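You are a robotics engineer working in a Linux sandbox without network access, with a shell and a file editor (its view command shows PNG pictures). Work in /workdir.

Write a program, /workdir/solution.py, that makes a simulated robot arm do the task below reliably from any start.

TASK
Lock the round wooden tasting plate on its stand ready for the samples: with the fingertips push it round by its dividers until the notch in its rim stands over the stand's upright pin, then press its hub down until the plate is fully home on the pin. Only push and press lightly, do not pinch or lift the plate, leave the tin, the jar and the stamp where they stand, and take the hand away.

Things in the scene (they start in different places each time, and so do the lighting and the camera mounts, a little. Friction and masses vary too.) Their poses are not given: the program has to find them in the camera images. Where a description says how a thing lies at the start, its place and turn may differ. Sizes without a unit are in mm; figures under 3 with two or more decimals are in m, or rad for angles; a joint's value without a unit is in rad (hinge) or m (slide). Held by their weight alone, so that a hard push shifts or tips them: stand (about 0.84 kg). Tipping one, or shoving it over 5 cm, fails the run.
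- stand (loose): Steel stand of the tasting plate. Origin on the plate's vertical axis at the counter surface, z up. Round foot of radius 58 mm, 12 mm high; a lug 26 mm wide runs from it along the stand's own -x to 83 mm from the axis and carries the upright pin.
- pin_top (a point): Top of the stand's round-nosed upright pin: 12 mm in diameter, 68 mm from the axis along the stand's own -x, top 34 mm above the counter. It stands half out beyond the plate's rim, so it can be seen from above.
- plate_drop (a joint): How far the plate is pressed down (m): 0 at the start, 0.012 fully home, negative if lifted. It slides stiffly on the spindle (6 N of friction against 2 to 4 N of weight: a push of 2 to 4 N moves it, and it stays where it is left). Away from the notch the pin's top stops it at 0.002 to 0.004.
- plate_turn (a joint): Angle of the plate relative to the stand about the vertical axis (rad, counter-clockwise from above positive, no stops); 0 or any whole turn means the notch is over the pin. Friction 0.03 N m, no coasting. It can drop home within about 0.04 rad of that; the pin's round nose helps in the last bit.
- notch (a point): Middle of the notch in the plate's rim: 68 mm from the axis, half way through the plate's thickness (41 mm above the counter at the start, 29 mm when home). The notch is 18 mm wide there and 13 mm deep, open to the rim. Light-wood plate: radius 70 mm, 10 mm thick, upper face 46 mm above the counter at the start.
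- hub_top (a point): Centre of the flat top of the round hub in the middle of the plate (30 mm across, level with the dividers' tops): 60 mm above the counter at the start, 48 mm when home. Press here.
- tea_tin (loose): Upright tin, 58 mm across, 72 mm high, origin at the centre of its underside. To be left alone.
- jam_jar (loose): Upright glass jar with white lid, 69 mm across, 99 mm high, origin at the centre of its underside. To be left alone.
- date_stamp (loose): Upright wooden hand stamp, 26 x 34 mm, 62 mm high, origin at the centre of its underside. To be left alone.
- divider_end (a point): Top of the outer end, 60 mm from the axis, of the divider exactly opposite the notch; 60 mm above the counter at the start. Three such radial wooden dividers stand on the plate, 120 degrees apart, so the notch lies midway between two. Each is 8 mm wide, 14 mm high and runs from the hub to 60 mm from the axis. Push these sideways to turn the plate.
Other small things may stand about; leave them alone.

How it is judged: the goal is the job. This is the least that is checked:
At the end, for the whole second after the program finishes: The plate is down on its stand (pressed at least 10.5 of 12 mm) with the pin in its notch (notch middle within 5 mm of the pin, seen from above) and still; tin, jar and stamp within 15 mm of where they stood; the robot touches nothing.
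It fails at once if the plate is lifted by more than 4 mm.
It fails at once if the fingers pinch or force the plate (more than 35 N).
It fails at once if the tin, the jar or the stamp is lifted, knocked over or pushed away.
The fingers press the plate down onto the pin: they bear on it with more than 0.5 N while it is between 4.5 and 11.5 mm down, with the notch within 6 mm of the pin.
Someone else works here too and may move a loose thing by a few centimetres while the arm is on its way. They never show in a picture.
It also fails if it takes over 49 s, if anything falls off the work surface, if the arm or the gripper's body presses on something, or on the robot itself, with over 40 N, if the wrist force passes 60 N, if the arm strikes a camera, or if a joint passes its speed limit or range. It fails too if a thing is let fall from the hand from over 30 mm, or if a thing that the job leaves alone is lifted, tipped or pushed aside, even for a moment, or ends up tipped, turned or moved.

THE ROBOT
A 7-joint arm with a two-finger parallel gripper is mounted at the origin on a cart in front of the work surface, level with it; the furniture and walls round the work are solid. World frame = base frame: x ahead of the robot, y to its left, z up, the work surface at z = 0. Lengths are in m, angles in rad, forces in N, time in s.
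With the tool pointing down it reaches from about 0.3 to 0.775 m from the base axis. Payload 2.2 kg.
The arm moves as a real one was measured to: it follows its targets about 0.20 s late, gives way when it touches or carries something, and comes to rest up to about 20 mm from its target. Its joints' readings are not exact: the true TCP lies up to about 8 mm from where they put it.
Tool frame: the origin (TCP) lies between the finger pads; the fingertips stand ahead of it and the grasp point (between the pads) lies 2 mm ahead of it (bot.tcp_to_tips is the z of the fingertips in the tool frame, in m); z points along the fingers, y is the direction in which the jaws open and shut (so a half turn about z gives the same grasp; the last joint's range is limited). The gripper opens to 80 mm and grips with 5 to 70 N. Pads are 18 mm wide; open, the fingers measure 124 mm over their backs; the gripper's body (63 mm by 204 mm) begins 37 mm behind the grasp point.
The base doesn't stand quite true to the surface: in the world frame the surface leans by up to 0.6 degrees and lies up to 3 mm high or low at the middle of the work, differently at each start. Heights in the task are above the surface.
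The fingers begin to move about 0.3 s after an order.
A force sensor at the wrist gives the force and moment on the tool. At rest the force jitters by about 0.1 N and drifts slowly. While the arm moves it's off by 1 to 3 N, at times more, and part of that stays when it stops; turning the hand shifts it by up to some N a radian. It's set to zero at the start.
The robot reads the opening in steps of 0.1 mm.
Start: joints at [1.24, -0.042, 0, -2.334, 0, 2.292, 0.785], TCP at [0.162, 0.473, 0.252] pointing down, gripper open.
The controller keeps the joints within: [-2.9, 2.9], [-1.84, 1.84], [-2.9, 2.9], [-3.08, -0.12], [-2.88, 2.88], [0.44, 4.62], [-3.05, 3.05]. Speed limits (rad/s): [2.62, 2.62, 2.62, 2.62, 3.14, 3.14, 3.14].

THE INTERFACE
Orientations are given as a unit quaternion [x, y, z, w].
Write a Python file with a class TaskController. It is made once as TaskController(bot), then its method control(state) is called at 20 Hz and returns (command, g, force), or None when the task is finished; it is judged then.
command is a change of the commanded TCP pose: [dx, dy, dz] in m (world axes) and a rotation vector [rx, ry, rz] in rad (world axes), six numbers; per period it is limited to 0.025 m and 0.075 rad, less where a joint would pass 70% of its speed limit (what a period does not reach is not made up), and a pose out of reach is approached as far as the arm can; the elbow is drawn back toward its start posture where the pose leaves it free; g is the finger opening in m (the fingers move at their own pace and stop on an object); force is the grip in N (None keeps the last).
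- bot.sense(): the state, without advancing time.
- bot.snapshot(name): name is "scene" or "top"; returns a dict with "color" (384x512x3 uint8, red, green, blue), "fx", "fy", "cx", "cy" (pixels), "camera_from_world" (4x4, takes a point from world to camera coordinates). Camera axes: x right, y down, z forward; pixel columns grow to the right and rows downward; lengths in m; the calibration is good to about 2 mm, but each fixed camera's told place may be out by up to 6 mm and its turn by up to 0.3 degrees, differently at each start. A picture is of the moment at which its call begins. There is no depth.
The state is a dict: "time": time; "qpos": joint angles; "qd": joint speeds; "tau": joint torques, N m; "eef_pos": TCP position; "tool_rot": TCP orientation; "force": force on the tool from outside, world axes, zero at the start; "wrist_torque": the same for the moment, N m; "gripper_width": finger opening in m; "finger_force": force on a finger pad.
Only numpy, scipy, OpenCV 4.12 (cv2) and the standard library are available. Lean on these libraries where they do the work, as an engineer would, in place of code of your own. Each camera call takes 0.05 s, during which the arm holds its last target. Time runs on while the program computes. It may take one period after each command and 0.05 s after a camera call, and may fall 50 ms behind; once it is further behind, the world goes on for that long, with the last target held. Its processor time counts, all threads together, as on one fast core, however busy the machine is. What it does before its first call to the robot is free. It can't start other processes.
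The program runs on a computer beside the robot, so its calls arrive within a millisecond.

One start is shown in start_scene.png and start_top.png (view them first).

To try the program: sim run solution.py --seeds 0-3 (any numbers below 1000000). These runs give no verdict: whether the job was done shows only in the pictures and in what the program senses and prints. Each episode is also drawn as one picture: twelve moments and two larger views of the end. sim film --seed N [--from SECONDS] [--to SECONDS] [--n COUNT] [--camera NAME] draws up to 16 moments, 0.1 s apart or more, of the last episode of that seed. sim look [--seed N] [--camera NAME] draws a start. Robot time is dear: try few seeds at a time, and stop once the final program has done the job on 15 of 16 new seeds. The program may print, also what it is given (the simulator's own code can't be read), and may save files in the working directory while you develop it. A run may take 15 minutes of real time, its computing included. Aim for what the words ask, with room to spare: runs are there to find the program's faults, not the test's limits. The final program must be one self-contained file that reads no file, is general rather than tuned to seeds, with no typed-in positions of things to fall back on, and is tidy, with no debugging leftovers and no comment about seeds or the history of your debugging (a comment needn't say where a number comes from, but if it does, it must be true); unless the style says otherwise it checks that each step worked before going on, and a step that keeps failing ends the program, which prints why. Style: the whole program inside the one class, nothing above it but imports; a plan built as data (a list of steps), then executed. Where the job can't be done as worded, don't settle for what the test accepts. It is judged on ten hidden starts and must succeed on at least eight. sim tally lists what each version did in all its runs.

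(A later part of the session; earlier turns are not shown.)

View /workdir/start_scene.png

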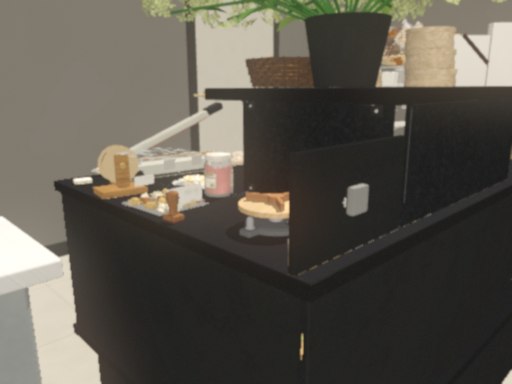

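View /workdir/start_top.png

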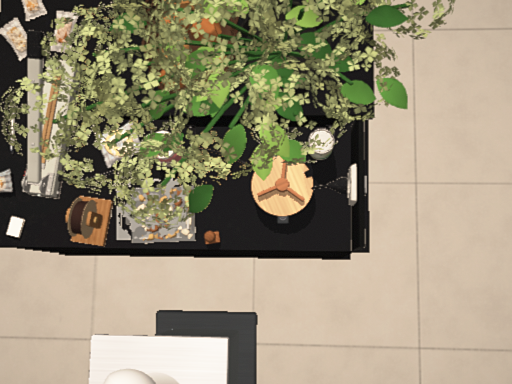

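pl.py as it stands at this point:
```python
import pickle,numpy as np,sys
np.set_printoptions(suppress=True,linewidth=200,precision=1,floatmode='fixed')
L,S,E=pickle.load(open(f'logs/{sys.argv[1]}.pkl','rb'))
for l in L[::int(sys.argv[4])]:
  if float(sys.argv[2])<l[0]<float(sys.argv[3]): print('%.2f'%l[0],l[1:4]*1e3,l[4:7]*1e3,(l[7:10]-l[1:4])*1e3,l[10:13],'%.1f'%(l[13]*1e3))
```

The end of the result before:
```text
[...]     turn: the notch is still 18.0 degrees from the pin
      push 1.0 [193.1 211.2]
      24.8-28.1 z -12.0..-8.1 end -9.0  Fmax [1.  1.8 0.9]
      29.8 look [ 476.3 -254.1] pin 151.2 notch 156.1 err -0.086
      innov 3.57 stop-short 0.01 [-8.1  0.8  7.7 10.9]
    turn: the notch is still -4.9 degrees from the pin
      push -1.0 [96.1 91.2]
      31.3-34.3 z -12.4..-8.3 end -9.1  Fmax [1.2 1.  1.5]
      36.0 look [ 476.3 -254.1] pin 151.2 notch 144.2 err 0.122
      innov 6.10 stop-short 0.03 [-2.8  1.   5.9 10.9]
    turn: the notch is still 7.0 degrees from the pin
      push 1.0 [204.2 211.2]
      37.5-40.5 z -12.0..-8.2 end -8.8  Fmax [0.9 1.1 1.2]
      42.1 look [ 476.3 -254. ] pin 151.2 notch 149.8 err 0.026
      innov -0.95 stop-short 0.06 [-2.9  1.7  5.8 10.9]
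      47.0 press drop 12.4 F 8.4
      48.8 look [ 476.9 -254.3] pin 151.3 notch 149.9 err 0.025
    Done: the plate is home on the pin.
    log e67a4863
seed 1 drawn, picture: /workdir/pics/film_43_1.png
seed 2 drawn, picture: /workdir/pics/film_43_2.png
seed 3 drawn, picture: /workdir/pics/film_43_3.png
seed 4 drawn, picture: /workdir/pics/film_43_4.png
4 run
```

```bash
cd /workdir; python3 pl.py e67a4863 12.5 15.5 2; echo; python3 pl.py e67a4863 31 35 2; echo;  python3 pl.py de0fe161 23.5 26.8 1; echo; python3 pl.py d75f052b 6 8.2 1
```

View /workdir/pics/film_43_4.png

```text
12.60 [ 461.0 -298.2   69.4] [ 9.1 -6.6 -1.6] [-11.9   3.4   0.5] [-0.9  0.7 -0.9] 0.5
12.70 [ 465.6 -299.6   69.4] [ 9.6 -6.3 -1.8] [-10.9   2.9   0.7] [-0.8  0.1 -1.1] 0.5
12.80 [ 469.3 -300.3   69.4] [ 9.9 -6.2 -2.0] [-9.1  2.2  0.8] [-0.7 -0.3 -1.5] 0.5
12.90 [ 472.2 -300.7   69.4] [ 9.8 -6.3 -2.3] [-6.9  1.9  0.8] [-0.8 -0.3 -0.6] 0.5
13.00 [ 474.4 -300.8   69.4] [ 9.6 -6.6 -2.6] [-4.8  1.7  0.8] [-0.4  0.4 -0.4] 0.5
13.10 [ 476.0 -300.9   69.4] [ 9.1 -6.9 -2.9] [-3.1  1.1  0.8] [-0.8  0.4 -0.5] 0.5
13.20 [ 477.3 -300.9   69.4] [ 8.6 -7.0 -3.2] [-2.2  0.1  0.7] [-0.6  0.3 -0.6] 0.5
13.30 [ 478.3 -300.8   69.4] [ 8.3 -6.8 -3.4] [-1.8 -0.8  0.5] [-1.0  0.3  0.0] 0.5
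13.40 [ 479.1 -300.8   69.4] [ 8.1 -6.4 -3.5] [-1.6 -1.1  0.2] [-1.2  0.1 -0.0] 0.5
13.50 [ 479.8 -300.7   69.4] [ 8.0 -6.1 -3.6] [-1.3 -0.8  0.2] [-1.2 -0.2 -0.1] 0.5
13.60 [ 480.5 -300.7   69.4] [ 7.8 -6.0 -3.6] [-1.0 -0.5  0.3] [-1.1 -0.3 -0.3] 0.5
13.70 [ 481.2 -300.6   69.4] [ 7.6 -5.9 -3.7] [-1.0 -0.3  0.2] [-1.1  0.1 -0.1] 0.5
13.80 [ 481.9 -300.6   69.4] [ 7.5 -5.8 -3.8] [-1.1 -0.2  0.2] [-1.0 -0.3 -0.1] 0.5
13.90 [ 482.6 -300.5   69.4] [ 7.4 -5.8 -3.9] [-1.3 -0.2  0.1] [-0.9 -0.0 -0.2] 0.5
14.00 [ 483.3 -300.4   69.4] [ 7.4 -5.8 -3.9] [-1.5 -0.3  0.1] [-1.1  0.0  0.1] 0.5
14.10 [ 473.3 -300.8   69.4] [ 7.4 -5.7 -3.9] [9.1 0.1 0.0] [-0.8  0.1 -0.1] 0.5
14.20 [ 473.3 -300.8   69.4] [ 7.5 -5.7 -3.9] [ 9.6  0.2 -0.1] [-0.3 -0.4  0.1] 0.5
14.30 [ 473.2 -300.7   70.5] [ 5.7 -5.6 -3.7] [ 9.0 -0.3 -2.0] [-0.3 -0.4 -1.0] 0.5
14.40 [ 472.4 -300.7   77.7] [ 3.3 -5.2 -3.1] [  8.6  -1.3 -10.2] [ 0.7 -1.0 -0.6] 0.5
14.50 [ 471.4 -300.6   87.5] [ 1.2 -4.5 -1.8] [  7.4  -2.2 -20.5] [ 0.2 -1.2 -0.1] 0.5
14.60 [ 470.6 -300.5   94.7] [-0.4 -3.8  0.9] [  6.0  -2.2 -25.4] [-0.6 -1.1 -1.4] 0.5
14.70 [ 470.5 -300.5   95.9] [-2.0 -3.2  3.7] [  5.4  -1.6 -17.5] [-1.2 -0.1 -2.2] 0.5
14.80 [ 470.5 -300.5   95.9] [-3.5 -2.5  5.2] [ 4.5 -2.0 -5.3] [-0.1 -1.7  0.6] 0.5
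14.90 [ 467.1 -300.5   96.1] [-4.5 -1.6  4.1] [ 5.7 -2.6  3.2] [ 0.9 -0.3 -0.7] 0.5
15.00 [ 457.7 -300.4   96.8] [-4.6 -0.9  2.1] [11.8 -1.8  4.3] [-0.0 -1.2 -0.2] 0.5
15.10 [ 443.4 -300.4   97.8] [-4.4 -0.9  1.3] [22.8  1.7  1.0] [ 0.3  0.1 -0.9] 0.5
15.20 [ 425.2 -300.4   99.1] [-4.4 -0.9  1.3] [35.3  4.2 -3.5] [ 1.6 -0.1 -0.9] 0.5
15.30 [ 404.3 -300.3  100.5] [-4.4 -0.9  1.3] [45.6  2.7 -7.0] [ 2.1  0.6 -0.9] 0.5
15.40 [ 381.8 -300.3  102.1] [-4.4 -0.9  1.3] [52.1 -1.5 -6.9] [ 2.2 -2.0 -1.0] 0.5

31.10 [ 453.7 -219.2   95.9] [ 3.1 -5.2 -3.2] [-8.4  1.2  4.5] [ 1.7  0.6 -1.2] 0.5
31.20 [ 453.7 -219.2   95.9] [ 3.7 -6.4 -4.3] [-3.0  2.3  2.7] [ 0.7 -0.1  0.1] 0.5
31.30 [ 453.7 -219.2   95.5] [ 4.0 -6.9 -4.8] [-1.3  0.6  1.2] [ 0.1 -0.8  0.1] 0.5
31.45 [ 453.7 -219.2   92.7] [ 4.2 -6.5 -4.2] [-0.7 -1.4  1.4] [-0.2 -0.4 -0.8] 0.5
31.55 [ 453.7 -219.2   88.1] [ 4.4 -6.0 -3.6] [-0.3 -1.1  5.2] [ 0.1 -0.7 -0.4] 0.5
31.65 [ 453.7 -219.2   82.6] [ 4.5 -5.8 -3.3] [-0.5 -0.4  9.8] [-0.7 -0.4 -0.1] 0.5
31.75 [ 453.7 -219.2   77.1] [ 4.8 -5.8 -4.0] [-0.9  0.3 13.8] [-0.0  0.1 -0.1] 0.5
31.85 [ 453.7 -219.2   72.5] [ 5.4 -5.8 -5.5] [-2.1 -0.3 14.8] [ 0.5 -0.4  0.3] 0.5
31.95 [ 453.7 -219.2   69.7] [ 6.5 -5.4 -6.8] [-3.3 -1.6 11.3] [ 0.6 -1.0 -1.0] 0.5
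32.05 [ 453.7 -219.2   69.4] [ 7.7 -4.7 -7.3] [-3.1 -1.6  4.7] [ 0.2 -0.6 -0.3] 0.5
32.15 [ 453.7 -219.2   69.4] [ 8.3 -4.6 -6.8] [-1.3  0.0 -0.7] [-0.1  0.4 -2.0] 0.5
32.25 [ 454.3 -218.8   69.4] [ 8.2 -5.0 -5.7] [ 0.2  0.9 -3.1] [ 0.4 -0.3 -0.9] 0.5
32.35 [ 455.6 -217.7   69.4] [ 7.7 -5.3 -4.3] [-0.3 -0.9 -3.9] [ 0.4 -0.6 -0.5] 0.5
32.45 [ 457.8 -216.1   69.4] [ 7.1 -5.2 -3.0] [-1.6 -3.3 -3.3] [-0.2 -0.4 -1.4] 0.5
32.55 [ 459.8 -214.8   69.4] [ 6.5 -4.8 -2.2] [-2.5 -3.9 -1.8] [-1.0 -1.2 -1.0] 0.5
32.65 [ 461.3 -213.9   69.4] [ 6.3 -4.3 -1.8] [-3.4 -3.7 -0.8] [-0.8 -1.2 -0.8] 0.5
32.75 [ 462.5 -213.3   69.4] [ 6.5 -3.9 -1.7] [-3.8 -2.9 -0.2] [-0.2 -0.8 -0.2] 0.5
32.85 [ 463.4 -212.8   69.4] [ 7.0 -3.6 -1.7] [-3.8 -1.8  0.1] [-1.1 -1.0 -0.6] 0.5
32.95 [ 464.2 -212.4   69.4] [ 7.5 -3.5 -1.8] [-3.2 -1.3  0.2] [-1.1 -1.5 -0.9] 0.5
33.05 [ 464.8 -212.1   69.4] [ 7.8 -3.3 -1.8] [-2.4 -1.3  0.1] [-0.7 -1.4 -0.6] 0.5
33.15 [ 465.4 -211.8   69.4] [ 8.0 -3.1 -1.8] [-1.6 -1.4 -0.0] [-0.5 -1.0 -0.4] 0.5
33.25 [ 466.1 -211.6   69.4] [ 7.9 -2.9 -1.8] [-1.2 -1.2 -0.2] [-0.3 -1.3 -0.1] 0.5
33.35 [ 466.7 -211.3   69.4] [ 7.8 -2.8 -1.6] [-1.0 -0.7 -0.4] [-0.5 -0.9 -0.3] 0.5
33.45 [ 467.4 -211.0   69.4] [ 7.7 -2.9 -1.4] [-1.1 -0.2 -0.6] [-0.7 -1.2 -0.4] 0.5
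33.55 [ 458.5 -215.6   69.4] [ 7.6 -3.1 -1.2] [ 8.4  4.8 -0.6] [-0.8 -0.7 -0.7] 0.5
33.65 [ 458.5 -215.6   69.4] [ 7.5 -3.2 -1.0] [ 8.9  4.8 -0.5] [ 0.1 -0.6 -0.7] 0.5
33.75 [ 458.4 -215.7   70.5] [ 5.9 -3.7 -0.9] [ 8.3  2.7 -1.3] [ 0.4  0.5 -0.0] 0.5
33.85 [ 457.8 -216.1   77.7] [ 3.7 -3.5 -1.0] [ 7.3 -0.3 -8.0] [ 1.1  0.5 -0.9] 0.5
33.95 [ 456.9 -216.7   87.5] [ 2.2 -2.6 -0.8] [  5.2  -1.7 -16.9] [-0.1 -1.0 -1.0] 0.5
34.05 [ 456.3 -217.2   94.7] [ 1.3 -1.9  0.3] [  4.0  -0.5 -20.5] [-0.1 -0.3 -2.0] 0.5
34.15 [ 456.2 -217.2   95.9] [ 0.2 -1.9  2.0] [  4.2   1.4 -14.1] [-0.5 -0.5 -2.4] 0.5
34.25 [ 456.2 -217.2   95.9] [-1.3 -2.5  3.0] [ 4.7  1.9 -5.0] [ 0.0  0.4 -0.1] 0.5
34.35 [ 453.1 -218.6   96.1] [-2.7 -2.8  2.5] [6.7 1.7 1.2] [-0.1 -1.3 -0.4] 0.5
34.45 [ 444.3 -222.5   96.8] [-3.3 -2.3  1.3] [12.4  3.5  1.9] [-0.1 -1.5 -1.8] 0.5
34.55 [ 431.0 -228.4   97.8] [-3.3 -2.1  0.9] [21.6  9.4 -0.5] [ 0.1 -0.7 -0.2] 0.5
34.65 [ 414.2 -235.9   99.1] [-3.3 -2.1  0.9] [32.2 16.0 -3.8] [ 1.0  0.3 -0.6] 0.5
34.75 [ 394.8 -244.5  100.5] [-3.3 -2.1  0.9] [41.5 19.3 -6.1] [ 0.3  0.8 -1.8] 0.5
34.85 [ 373.8 -253.9  102.1] [-3.3 -2.1  0.9] [47.9 19.1 -5.4] [ 0.6  0.7 -2.2] 0.5
34.95 [ 352.4 -263.4  103.7] [-3.3 -2.1  0.9] [50.1 16.9 -3.5] [ 1.0 -0.3 -0.5] 0.5

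23.55 [ 417.4 -216.1   89.4] [ 2.9 -4.2 -3.5] [-12.5  -0.3   5.6] [1.0 0.7 0.8] 0.5
23.60 [ 417.4 -216.1   89.4] [ 3.5 -4.8 -4.2] [-8.4  1.2  4.5] [ 0.9  0.4 -0.0] 0.5
23.65 [ 417.4 -216.1   89.4] [ 3.9 -5.4 -4.8] [-5.2  2.0  3.5] [0.8 0.7 0.4] 0.5
23.70 [ 417.4 -216.1   89.4] [ 4.1 -5.9 -5.2] [-3.1  2.1  2.4] [0.0 0.2 0.2] 0.5
23.75 [ 417.4 -216.1   89.4] [ 4.3 -6.2 -5.4] [-1.8  1.6  1.4] [0.3 0.3 0.3] 0.5
23.80 [ 417.4 -216.1   89.0] [ 4.4 -6.4 -5.5] [-1.1  0.8  0.7] [-0.1  0.8 -0.3] 0.5
23.90 [ 417.4 -216.1   87.9] [ 4.4 -6.4 -5.2] [-0.2 -0.3  0.0] [0.1 0.7 0.4] 0.5
23.95 [ 417.4 -216.1   86.3] [ 4.4 -6.3 -4.8] [ 0.0 -0.6  1.0] [-0.1  0.5  0.4] 0.5
24.00 [ 417.4 -216.1   84.2] [ 4.4 -6.1 -4.4] [ 0.1 -0.9  2.6] [ 0.0  0.3 -0.0] 0.5
24.05 [ 417.4 -216.1   81.7] [ 4.4 -6.0 -4.0] [-0.1 -1.0  4.6] [0.3 0.4 0.4] 0.5
24.10 [ 417.4 -216.1   79.0] [ 4.5 -5.8 -3.6] [-0.5 -1.0  6.7] [-0.1  0.4  0.3] 0.5
24.15 [ 417.4 -216.1   76.2] [ 4.6 -5.6 -3.5] [-0.8 -0.9  9.0] [-0.5  0.0  0.2] 0.5
24.20 [ 417.4 -216.1   73.3] [ 4.8 -5.5 -3.5] [-1.0 -0.4 11.1] [-0.1 -0.0  0.1] 0.5
24.25 [ 417.4 -216.1   70.6] [ 5.0 -5.6 -3.9] [-1.0  0.1 13.0] [0.2 0.6 0.3] 0.5
24.30 [ 417.4 -216.1   68.2] [ 5.2 -5.7 -4.4] [-1.1  0.5 14.3] [-0.1  0.6  0.4] 0.5
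24.35 [ 417.4 -216.1   66.0] [ 5.4 -5.8 -5.2] [-1.4  0.6 14.9] [0.2 0.7 0.2] 0.5
24.40 [ 417.4 -216.1   64.4] [ 5.7 -5.8 -6.1] [-1.8  0.2 14.3] [-0.6  0.4  0.7] 0.5
24.45 [ 417.4 -216.1   63.3] [ 6.2 -5.7 -6.9] [-2.3 -0.4 12.5] [-0.5 -0.4  0.8] 0.5
24.50 [ 417.4 -216.1   62.9] [ 6.6 -5.5 -7.5] [-2.7 -1.1  9.6] [-1.0  0.2  1.3] 0.5
24.55 [ 417.4 -216.1   62.9] [ 7.1 -5.3 -7.9] [-2.8 -1.4  6.2] [-0.4  0.4  0.4] 0.5
24.60 [ 417.4 -216.1   62.9] [ 7.6 -5.0 -8.0] [-2.6 -1.4  2.9] [-0.4 -0.1  1.0] 0.5
24.65 [ 417.4 -216.1   62.9] [ 8.0 -4.9 -7.8] [-2.0 -1.0  0.2] [ 0.2 -0.3  0.2] 0.5
24.70 [ 417.2 -216.1   62.9] [ 8.2 -4.8 -7.4] [-1.0 -0.3 -1.8] [ 0.9 -0.8  0.4] 0.5
24.75 [ 416.7 -216.1   62.9] [ 8.3 -4.8 -6.7] [ 0.3  0.0 -3.3] [ 0.2 -0.0  0.1] 0.5
24.80 [ 415.9 -216.0   62.9] [ 8.2 -4.9 -5.9] [ 1.7  0.1 -4.4] [-0.5  0.0 -0.0] 0.5
24.85 [ 414.9 -216.0   62.9] [ 8.1 -4.9 -5.0] [ 3.4  0.1 -5.0] [-0.1  0.0 -0.6] 0.5
24.90 [ 413.7 -216.0   62.9] [ 7.7 -5.0 -4.1] [ 5.4  0.3 -4.8] [ 0.0  0.1 -0.0] 0.5
24.95 [ 412.4 -216.0   62.9] [ 7.1 -5.1 -3.3] [ 7.2  0.5 -4.1] [-0.6  0.6  0.4] 0.5
25.00 [ 411.3 -216.0   62.9] [ 6.3 -5.1 -2.8] [ 8.8  0.3 -2.8] [-0.2  1.3  0.2] 0.5
25.05 [ 410.4 -216.0   62.9] [ 5.3 -5.0 -2.6] [10.1 -0.5 -1.3] [0.7 1.3 0.4] 0.5
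25.10 [ 409.5 -216.1   62.9] [ 4.1 -4.8 -2.6] [10.7 -1.4 -0.1] [0.5 0.8 0.3] 0.5
25.15 [ 408.8 -216.2   62.9] [ 3.0 -4.3 -2.7] [10.4 -2.3  0.7] [0.8 0.0 0.2] 0.5
25.20 [ 408.2 -216.2   62.9] [ 2.0 -3.7 -2.9] [ 9.1 -3.1  0.9] [0.1 0.4 0.8] 0.5
25.25 [ 407.6 -216.3   62.9] [ 1.3 -3.1 -3.0] [ 7.0 -3.4  0.5] [ 0.8  0.1 -0.1] 0.5
25.30 [ 407.1 -216.3   62.9] [ 0.9 -2.4 -2.9] [ 4.5 -3.4 -0.3] [ 0.2 -0.4  0.7] 0.5
25.35 [ 417.4 -216.1   62.9] [ 0.9 -1.8 -2.7] [-8.4 -3.2 -0.9] [ 0.6 -0.3  0.3] 0.5
25.40 [ 417.4 -216.1   62.9] [ 1.1 -1.4 -2.5] [-10.1  -2.5  -1.2] [0.4 0.4 0.2] 0.5
25.45 [ 417.4 -216.1   62.9] [ 1.4 -1.2 -2.3] [-10.8  -1.5  -1.2] [-0.9  0.4  0.6] 0.5
25.50 [ 417.4 -216.1   62.9] [ 2.3 -1.1 -2.1] [-10.3  -0.4  -1.0] [-0.8 -0.7  0.0] 0.5
25.55 [ 417.6 -216.2   64.1] [ 3.3 -1.3 -2.0] [-9.0  1.1 -1.7] [0.2 0.5 0.5] 0.5
25.60 [ 417.9 -216.2   67.1] [ 4.3 -1.7 -2.0] [-7.7  2.5 -4.2] [-0.3  0.5  0.4] 0.5
25.65 [ 418.3 -216.3   71.3] [ 5.2 -2.3 -2.1] [-6.3  3.4 -7.9] [0.1 0.4 0.4] 0.5
25.70 [ 418.8 -216.3   76.2] [ 5.7 -3.0 -2.2] [ -4.9   3.6 -12.0] [-0.5 -0.2 -0.1] 0.5
25.75 [ 419.4 -216.4   81.0] [ 6.0 -3.5 -2.2] [ -3.3   3.2 -16.1] [-0.4  0.9 -0.1] 0.5
25.80 [ 419.8 -216.4   85.3] [ 5.9 -3.9 -1.9] [ -1.5   2.5 -19.0] [0.1 0.6 0.4] 0.5
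25.85 [ 420.1 -216.5   88.3] [ 5.5 -4.2 -1.4] [  0.2   1.8 -19.9] [ 0.5 -0.4 -0.0] 0.5
25.90 [ 420.2 -216.5   89.4] [ 4.9 -4.4 -0.6] [  1.8   1.4 -17.9] [ 0.2 -0.5  0.0] 0.5
25.95 [ 420.2 -216.5   89.4] [ 4.1 -4.6  0.2] [  3.5   1.0 -13.8] [-0.1 -1.3 -1.3] 0.5
26.00 [ 420.2 -216.5   89.4] [ 3.0 -4.6  0.9] [ 5.3  0.2 -9.2] [-0.1  0.7 -1.0] 0.5
26.05 [ 420.2 -216.5   89.4] [ 1.8 -4.4  1.1] [ 6.7 -0.8 -4.6] [ 0.7  0.1 -0.4] 0.5
26.10 [ 419.5 -216.8   89.5] [ 0.5 -4.1  1.0] [ 7.8 -1.5 -1.1] [ 0.4  1.3 -0.3] 0.5
26.15 [ 417.2 -217.7   89.7] [-0.7 -3.6  0.6] [ 9.4 -1.4  1.0] [1.0 0.6 1.0] 0.5
26.20 [ 413.6 -219.2   90.1] [-1.5 -3.1  0.1] [11.3 -0.4  1.5] [0.5 0.4 0.5] 0.5
26.25 [ 408.7 -221.1   90.6] [-2.0 -2.5 -0.2] [13.6  1.5  0.6] [ 0.4 -0.0  1.1] 0.5
26.30 [ 402.7 -223.5   91.1] [-2.1 -2.2 -0.3] [16.7  4.4 -1.2] [0.7 0.3 0.1] 0.5
26.35 [ 395.7 -226.3   91.8] [-2.1 -2.2 -0.3] [20.8  8.0 -3.2] [ 0.8  0.3 -0.0] 0.5
26.40 [ 387.8 -229.5   92.6] [-2.1 -2.2 -0.3] [25.6 11.4 -5.1] [ 1.1  0.3 -0.5] 0.5
26.45 [ 379.0 -233.0   93.5] [-2.1 -2.2 -0.3] [31.0 14.4 -6.4] [ 1.0  1.1 -0.6] 0.5
26.50 [ 369.6 -236.8   94.4] [-2.1 -2.2 -0.3] [36.5 16.5 -6.9] [-0.3  1.4 -0.4] 0.5
26.55 [ 359.7 -240.8   95.4] [-2.1 -2.2 -0.3] [41.7 17.6 -6.8] [0.2 1.0 0.2] 0.5
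26.60 [ 349.2 -245.0   96.4] [-2.1 -2.2 -0.3] [45.9 17.7 -6.3] [ 1.5 -0.4  0.7] 0.5
26.65 [ 338.5 -249.4   97.5] [-2.1 -2.2 -0.3] [49.2 17.1 -5.5] [ 0.6  0.9 -0.2] 0.5
26.70 [ 327.5 -253.8   98.6] [-2.1 -2.2 -0.3] [51.2 16.1 -4.8] [1.2 0.8 0.9] 0.5
26.75 [ 316.3 -258.2   99.7] [-2.1 -2.2 -0.3] [51.9 15.0 -4.3] [ 1.2 -0.0  0.0] 0.5

6.05 [ 460.3 -290.3   93.0] [ 7.6 -7.0 -4.1] [-0.5 -1.7 -2.1] [ 0.2 -0.1  1.2] 0.5
6.10 [ 460.3 -290.3   93.0] [ 7.4 -6.7 -3.6] [ 0.8 -1.3 -2.8] [-0.2  0.6  0.7] 0.5
6.15 [ 460.3 -290.3   92.8] [ 7.1 -6.6 -3.0] [ 1.8 -0.6 -3.0] [0.2 0.7 0.3] 0.5
6.25 [ 460.3 -290.3   92.2] [ 6.5 -6.8 -2.6] [ 2.8  1.0 -1.8] [-0.1  1.4  1.0] 0.5
6.30 [ 460.3 -290.3   91.3] [ 6.0 -7.0 -2.2] [ 2.9  1.2 -0.2] [0.0 0.8 0.3] 0.5
6.35 [ 460.3 -290.3   90.2] [ 5.5 -7.2 -2.0] [2.8 0.9 1.7] [-0.3  0.8  0.4] 0.5
6.40 [ 460.3 -290.3   89.0] [ 5.1 -7.2 -2.0] [2.3 0.2 3.5] [0.0 1.4 1.2] 0.5
6.45 [ 460.3 -290.3   87.8] [ 4.8 -7.1 -2.2] [ 1.6 -0.8  5.1] [0.3 0.7 0.5] 0.5
6.50 [ 460.3 -290.3   86.7] [ 4.6 -6.7 -2.4] [ 0.7 -1.7  6.0] [0.1 0.2 0.7] 0.5
6.55 [ 460.3 -290.3   85.8] [ 4.7 -6.3 -2.8] [-0.2 -2.4  6.2] [-0.3  1.1  1.5] 0.5
6.60 [ 460.3 -290.3   85.2] [ 4.9 -5.8 -3.1] [-1.0 -2.6  5.5] [-0.3  0.5  0.6] 0.5
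6.65 [ 460.3 -290.3   85.0] [ 5.2 -5.5 -3.2] [-1.6 -2.1  4.0] [-0.3 -0.2  0.9] 0.5
6.70 [ 460.3 -290.3   84.7] [ 5.5 -5.3 -3.3] [-1.9 -1.1  2.5] [-1.3 -0.8  1.2] 0.5
6.75 [ 460.3 -290.3   84.4] [ 5.8 -5.3 -3.1] [-1.8  0.1  1.0] [0.0 0.6 0.9] 0.5
6.80 [ 460.3 -290.3   84.1] [ 6.1 -5.5 -2.8] [-1.4  1.3 -0.2] [-0.8  1.2 -0.5] 0.5
6.85 [ 460.3 -290.3   83.8] [ 6.2 -5.9 -2.4] [-0.7  2.2 -0.8] [-0.3  1.2 -0.0] 0.5
6.90 [ 460.3 -290.3   83.5] [ 6.2 -6.4 -2.0] [ 0.1  2.7 -0.9] [-0.1  0.8  0.3] 0.5
6.95 [ 460.3 -290.3   83.2] [ 6.1 -6.9 -1.6] [ 0.8  2.5 -0.6] [-0.6  1.1  0.6] 0.5
7.00 [ 460.3 -290.3   82.9] [ 5.8 -7.2 -1.4] [1.3 1.9 0.2] [-0.2  0.7  0.6] 0.5
7.05 [ 460.3 -290.3   82.6] [ 5.5 -7.3 -1.4] [1.5 0.9 1.0] [0.4 0.8 0.5] 0.5
7.10 [ 460.3 -290.3   82.3] [ 5.3 -7.3 -1.5] [ 1.4 -0.3  1.7] [-0.3  0.9  1.0] 0.5
7.15 [ 460.3 -290.3   82.0] [ 5.1 -7.0 -1.6] [ 1.0 -1.4  2.2] [-0.3  1.3  1.0] 0.5
7.20 [ 460.3 -290.3   81.7] [ 5.1 -6.7 -1.8] [ 0.3 -2.1  2.4] [-0.6  0.8  0.6] 0.5
7.25 [ 460.3 -290.3   81.4] [ 5.1 -6.2 -2.0] [-0.2 -2.5  2.2] [-0.3  0.3  0.7] 0.5
7.30 [ 460.3 -290.3   81.1] [ 5.2 -5.8 -2.1] [-0.7 -2.4  1.8] [-0.4 -0.1  0.6] 0.5
7.35 [ 460.3 -290.3   80.8] [ 5.4 -5.4 -2.1] [-0.8 -1.9  1.2] [-1.0  0.2  1.0] 0.5
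7.40 [ 460.3 -290.3   80.5] [ 5.5 -5.3 -2.0] [-0.8 -0.9  0.7] [-0.4  0.0  0.7] 0.5
7.45 [ 460.3 -290.3   80.2] [ 5.6 -5.3 -1.8] [-0.6  0.2  0.3] [-0.0  0.7  1.2] 0.5
7.50 [ 460.3 -290.3   79.9] [ 5.7 -5.5 -1.6] [-0.2  1.2  0.1] [-0.2  0.5  1.1] 0.5
7.55 [ 460.3 -290.3   79.6] [ 5.6 -5.9 -1.4] [0.2 1.9 0.1] [-0.4  0.5  0.6] 0.5
7.60 [ 460.3 -290.3   79.3] [ 5.5 -6.3 -1.3] [0.5 2.2 0.5] [-0.1  0.9  0.6] 0.5
7.65 [ 460.3 -290.3   79.0] [ 5.4 -6.6 -1.2] [0.8 1.9 0.9] [-0.2  0.5  0.8] 0.5
7.70 [ 460.3 -290.3   78.7] [ 5.3 -6.8 -1.2] [0.8 1.3 1.4] [-0.2  0.5  0.9] 0.5
7.75 [ 460.3 -290.3   78.4] [ 5.1 -6.9 -1.3] [0.7 0.3 1.9] [-0.3  0.0  1.4] 0.5
7.80 [ 460.3 -290.3   98.2] [ 5.1 -6.8 -1.5] [  0.4  -0.6 -18.0] [-0.5  0.4  1.5] 0.5
7.85 [ 460.3 -290.3   98.2] [ 5.1 -6.5 -1.6] [ -0.0  -1.3 -18.3] [-0.6  0.9  0.8] 0.5
7.90 [ 460.3 -290.3   98.2] [ 5.1 -6.2 -1.8] [ -0.3  -1.6 -18.5] [-0.9  0.4 -0.6] 0.5
7.95 [ 460.3 -290.3   98.2] [ 5.1 -6.0 -0.7] [  0.2  -1.4 -16.6] [0.4 0.9 0.1] 0.5
8.00 [ 460.3 -290.3   98.2] [ 4.8 -5.8  0.5] [  1.5  -1.3 -12.6] [-1.1  1.0  1.3] 0.5
8.05 [ 460.3 -290.3   98.2] [ 4.3 -5.5  1.4] [ 2.8 -1.3 -8.6] [-0.9  1.5 -0.1] 0.5
8.10 [ 460.3 -290.3   98.2] [ 3.6 -5.3  2.0] [ 3.9 -1.4 -4.9] [-1.0  1.0  1.2] 0.5
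8.15 [ 459.6 -290.6   98.2] [ 2.7 -5.0  2.1] [ 5.5 -1.4 -1.5] [ 0.5 -0.1  1.2] 0.5
```

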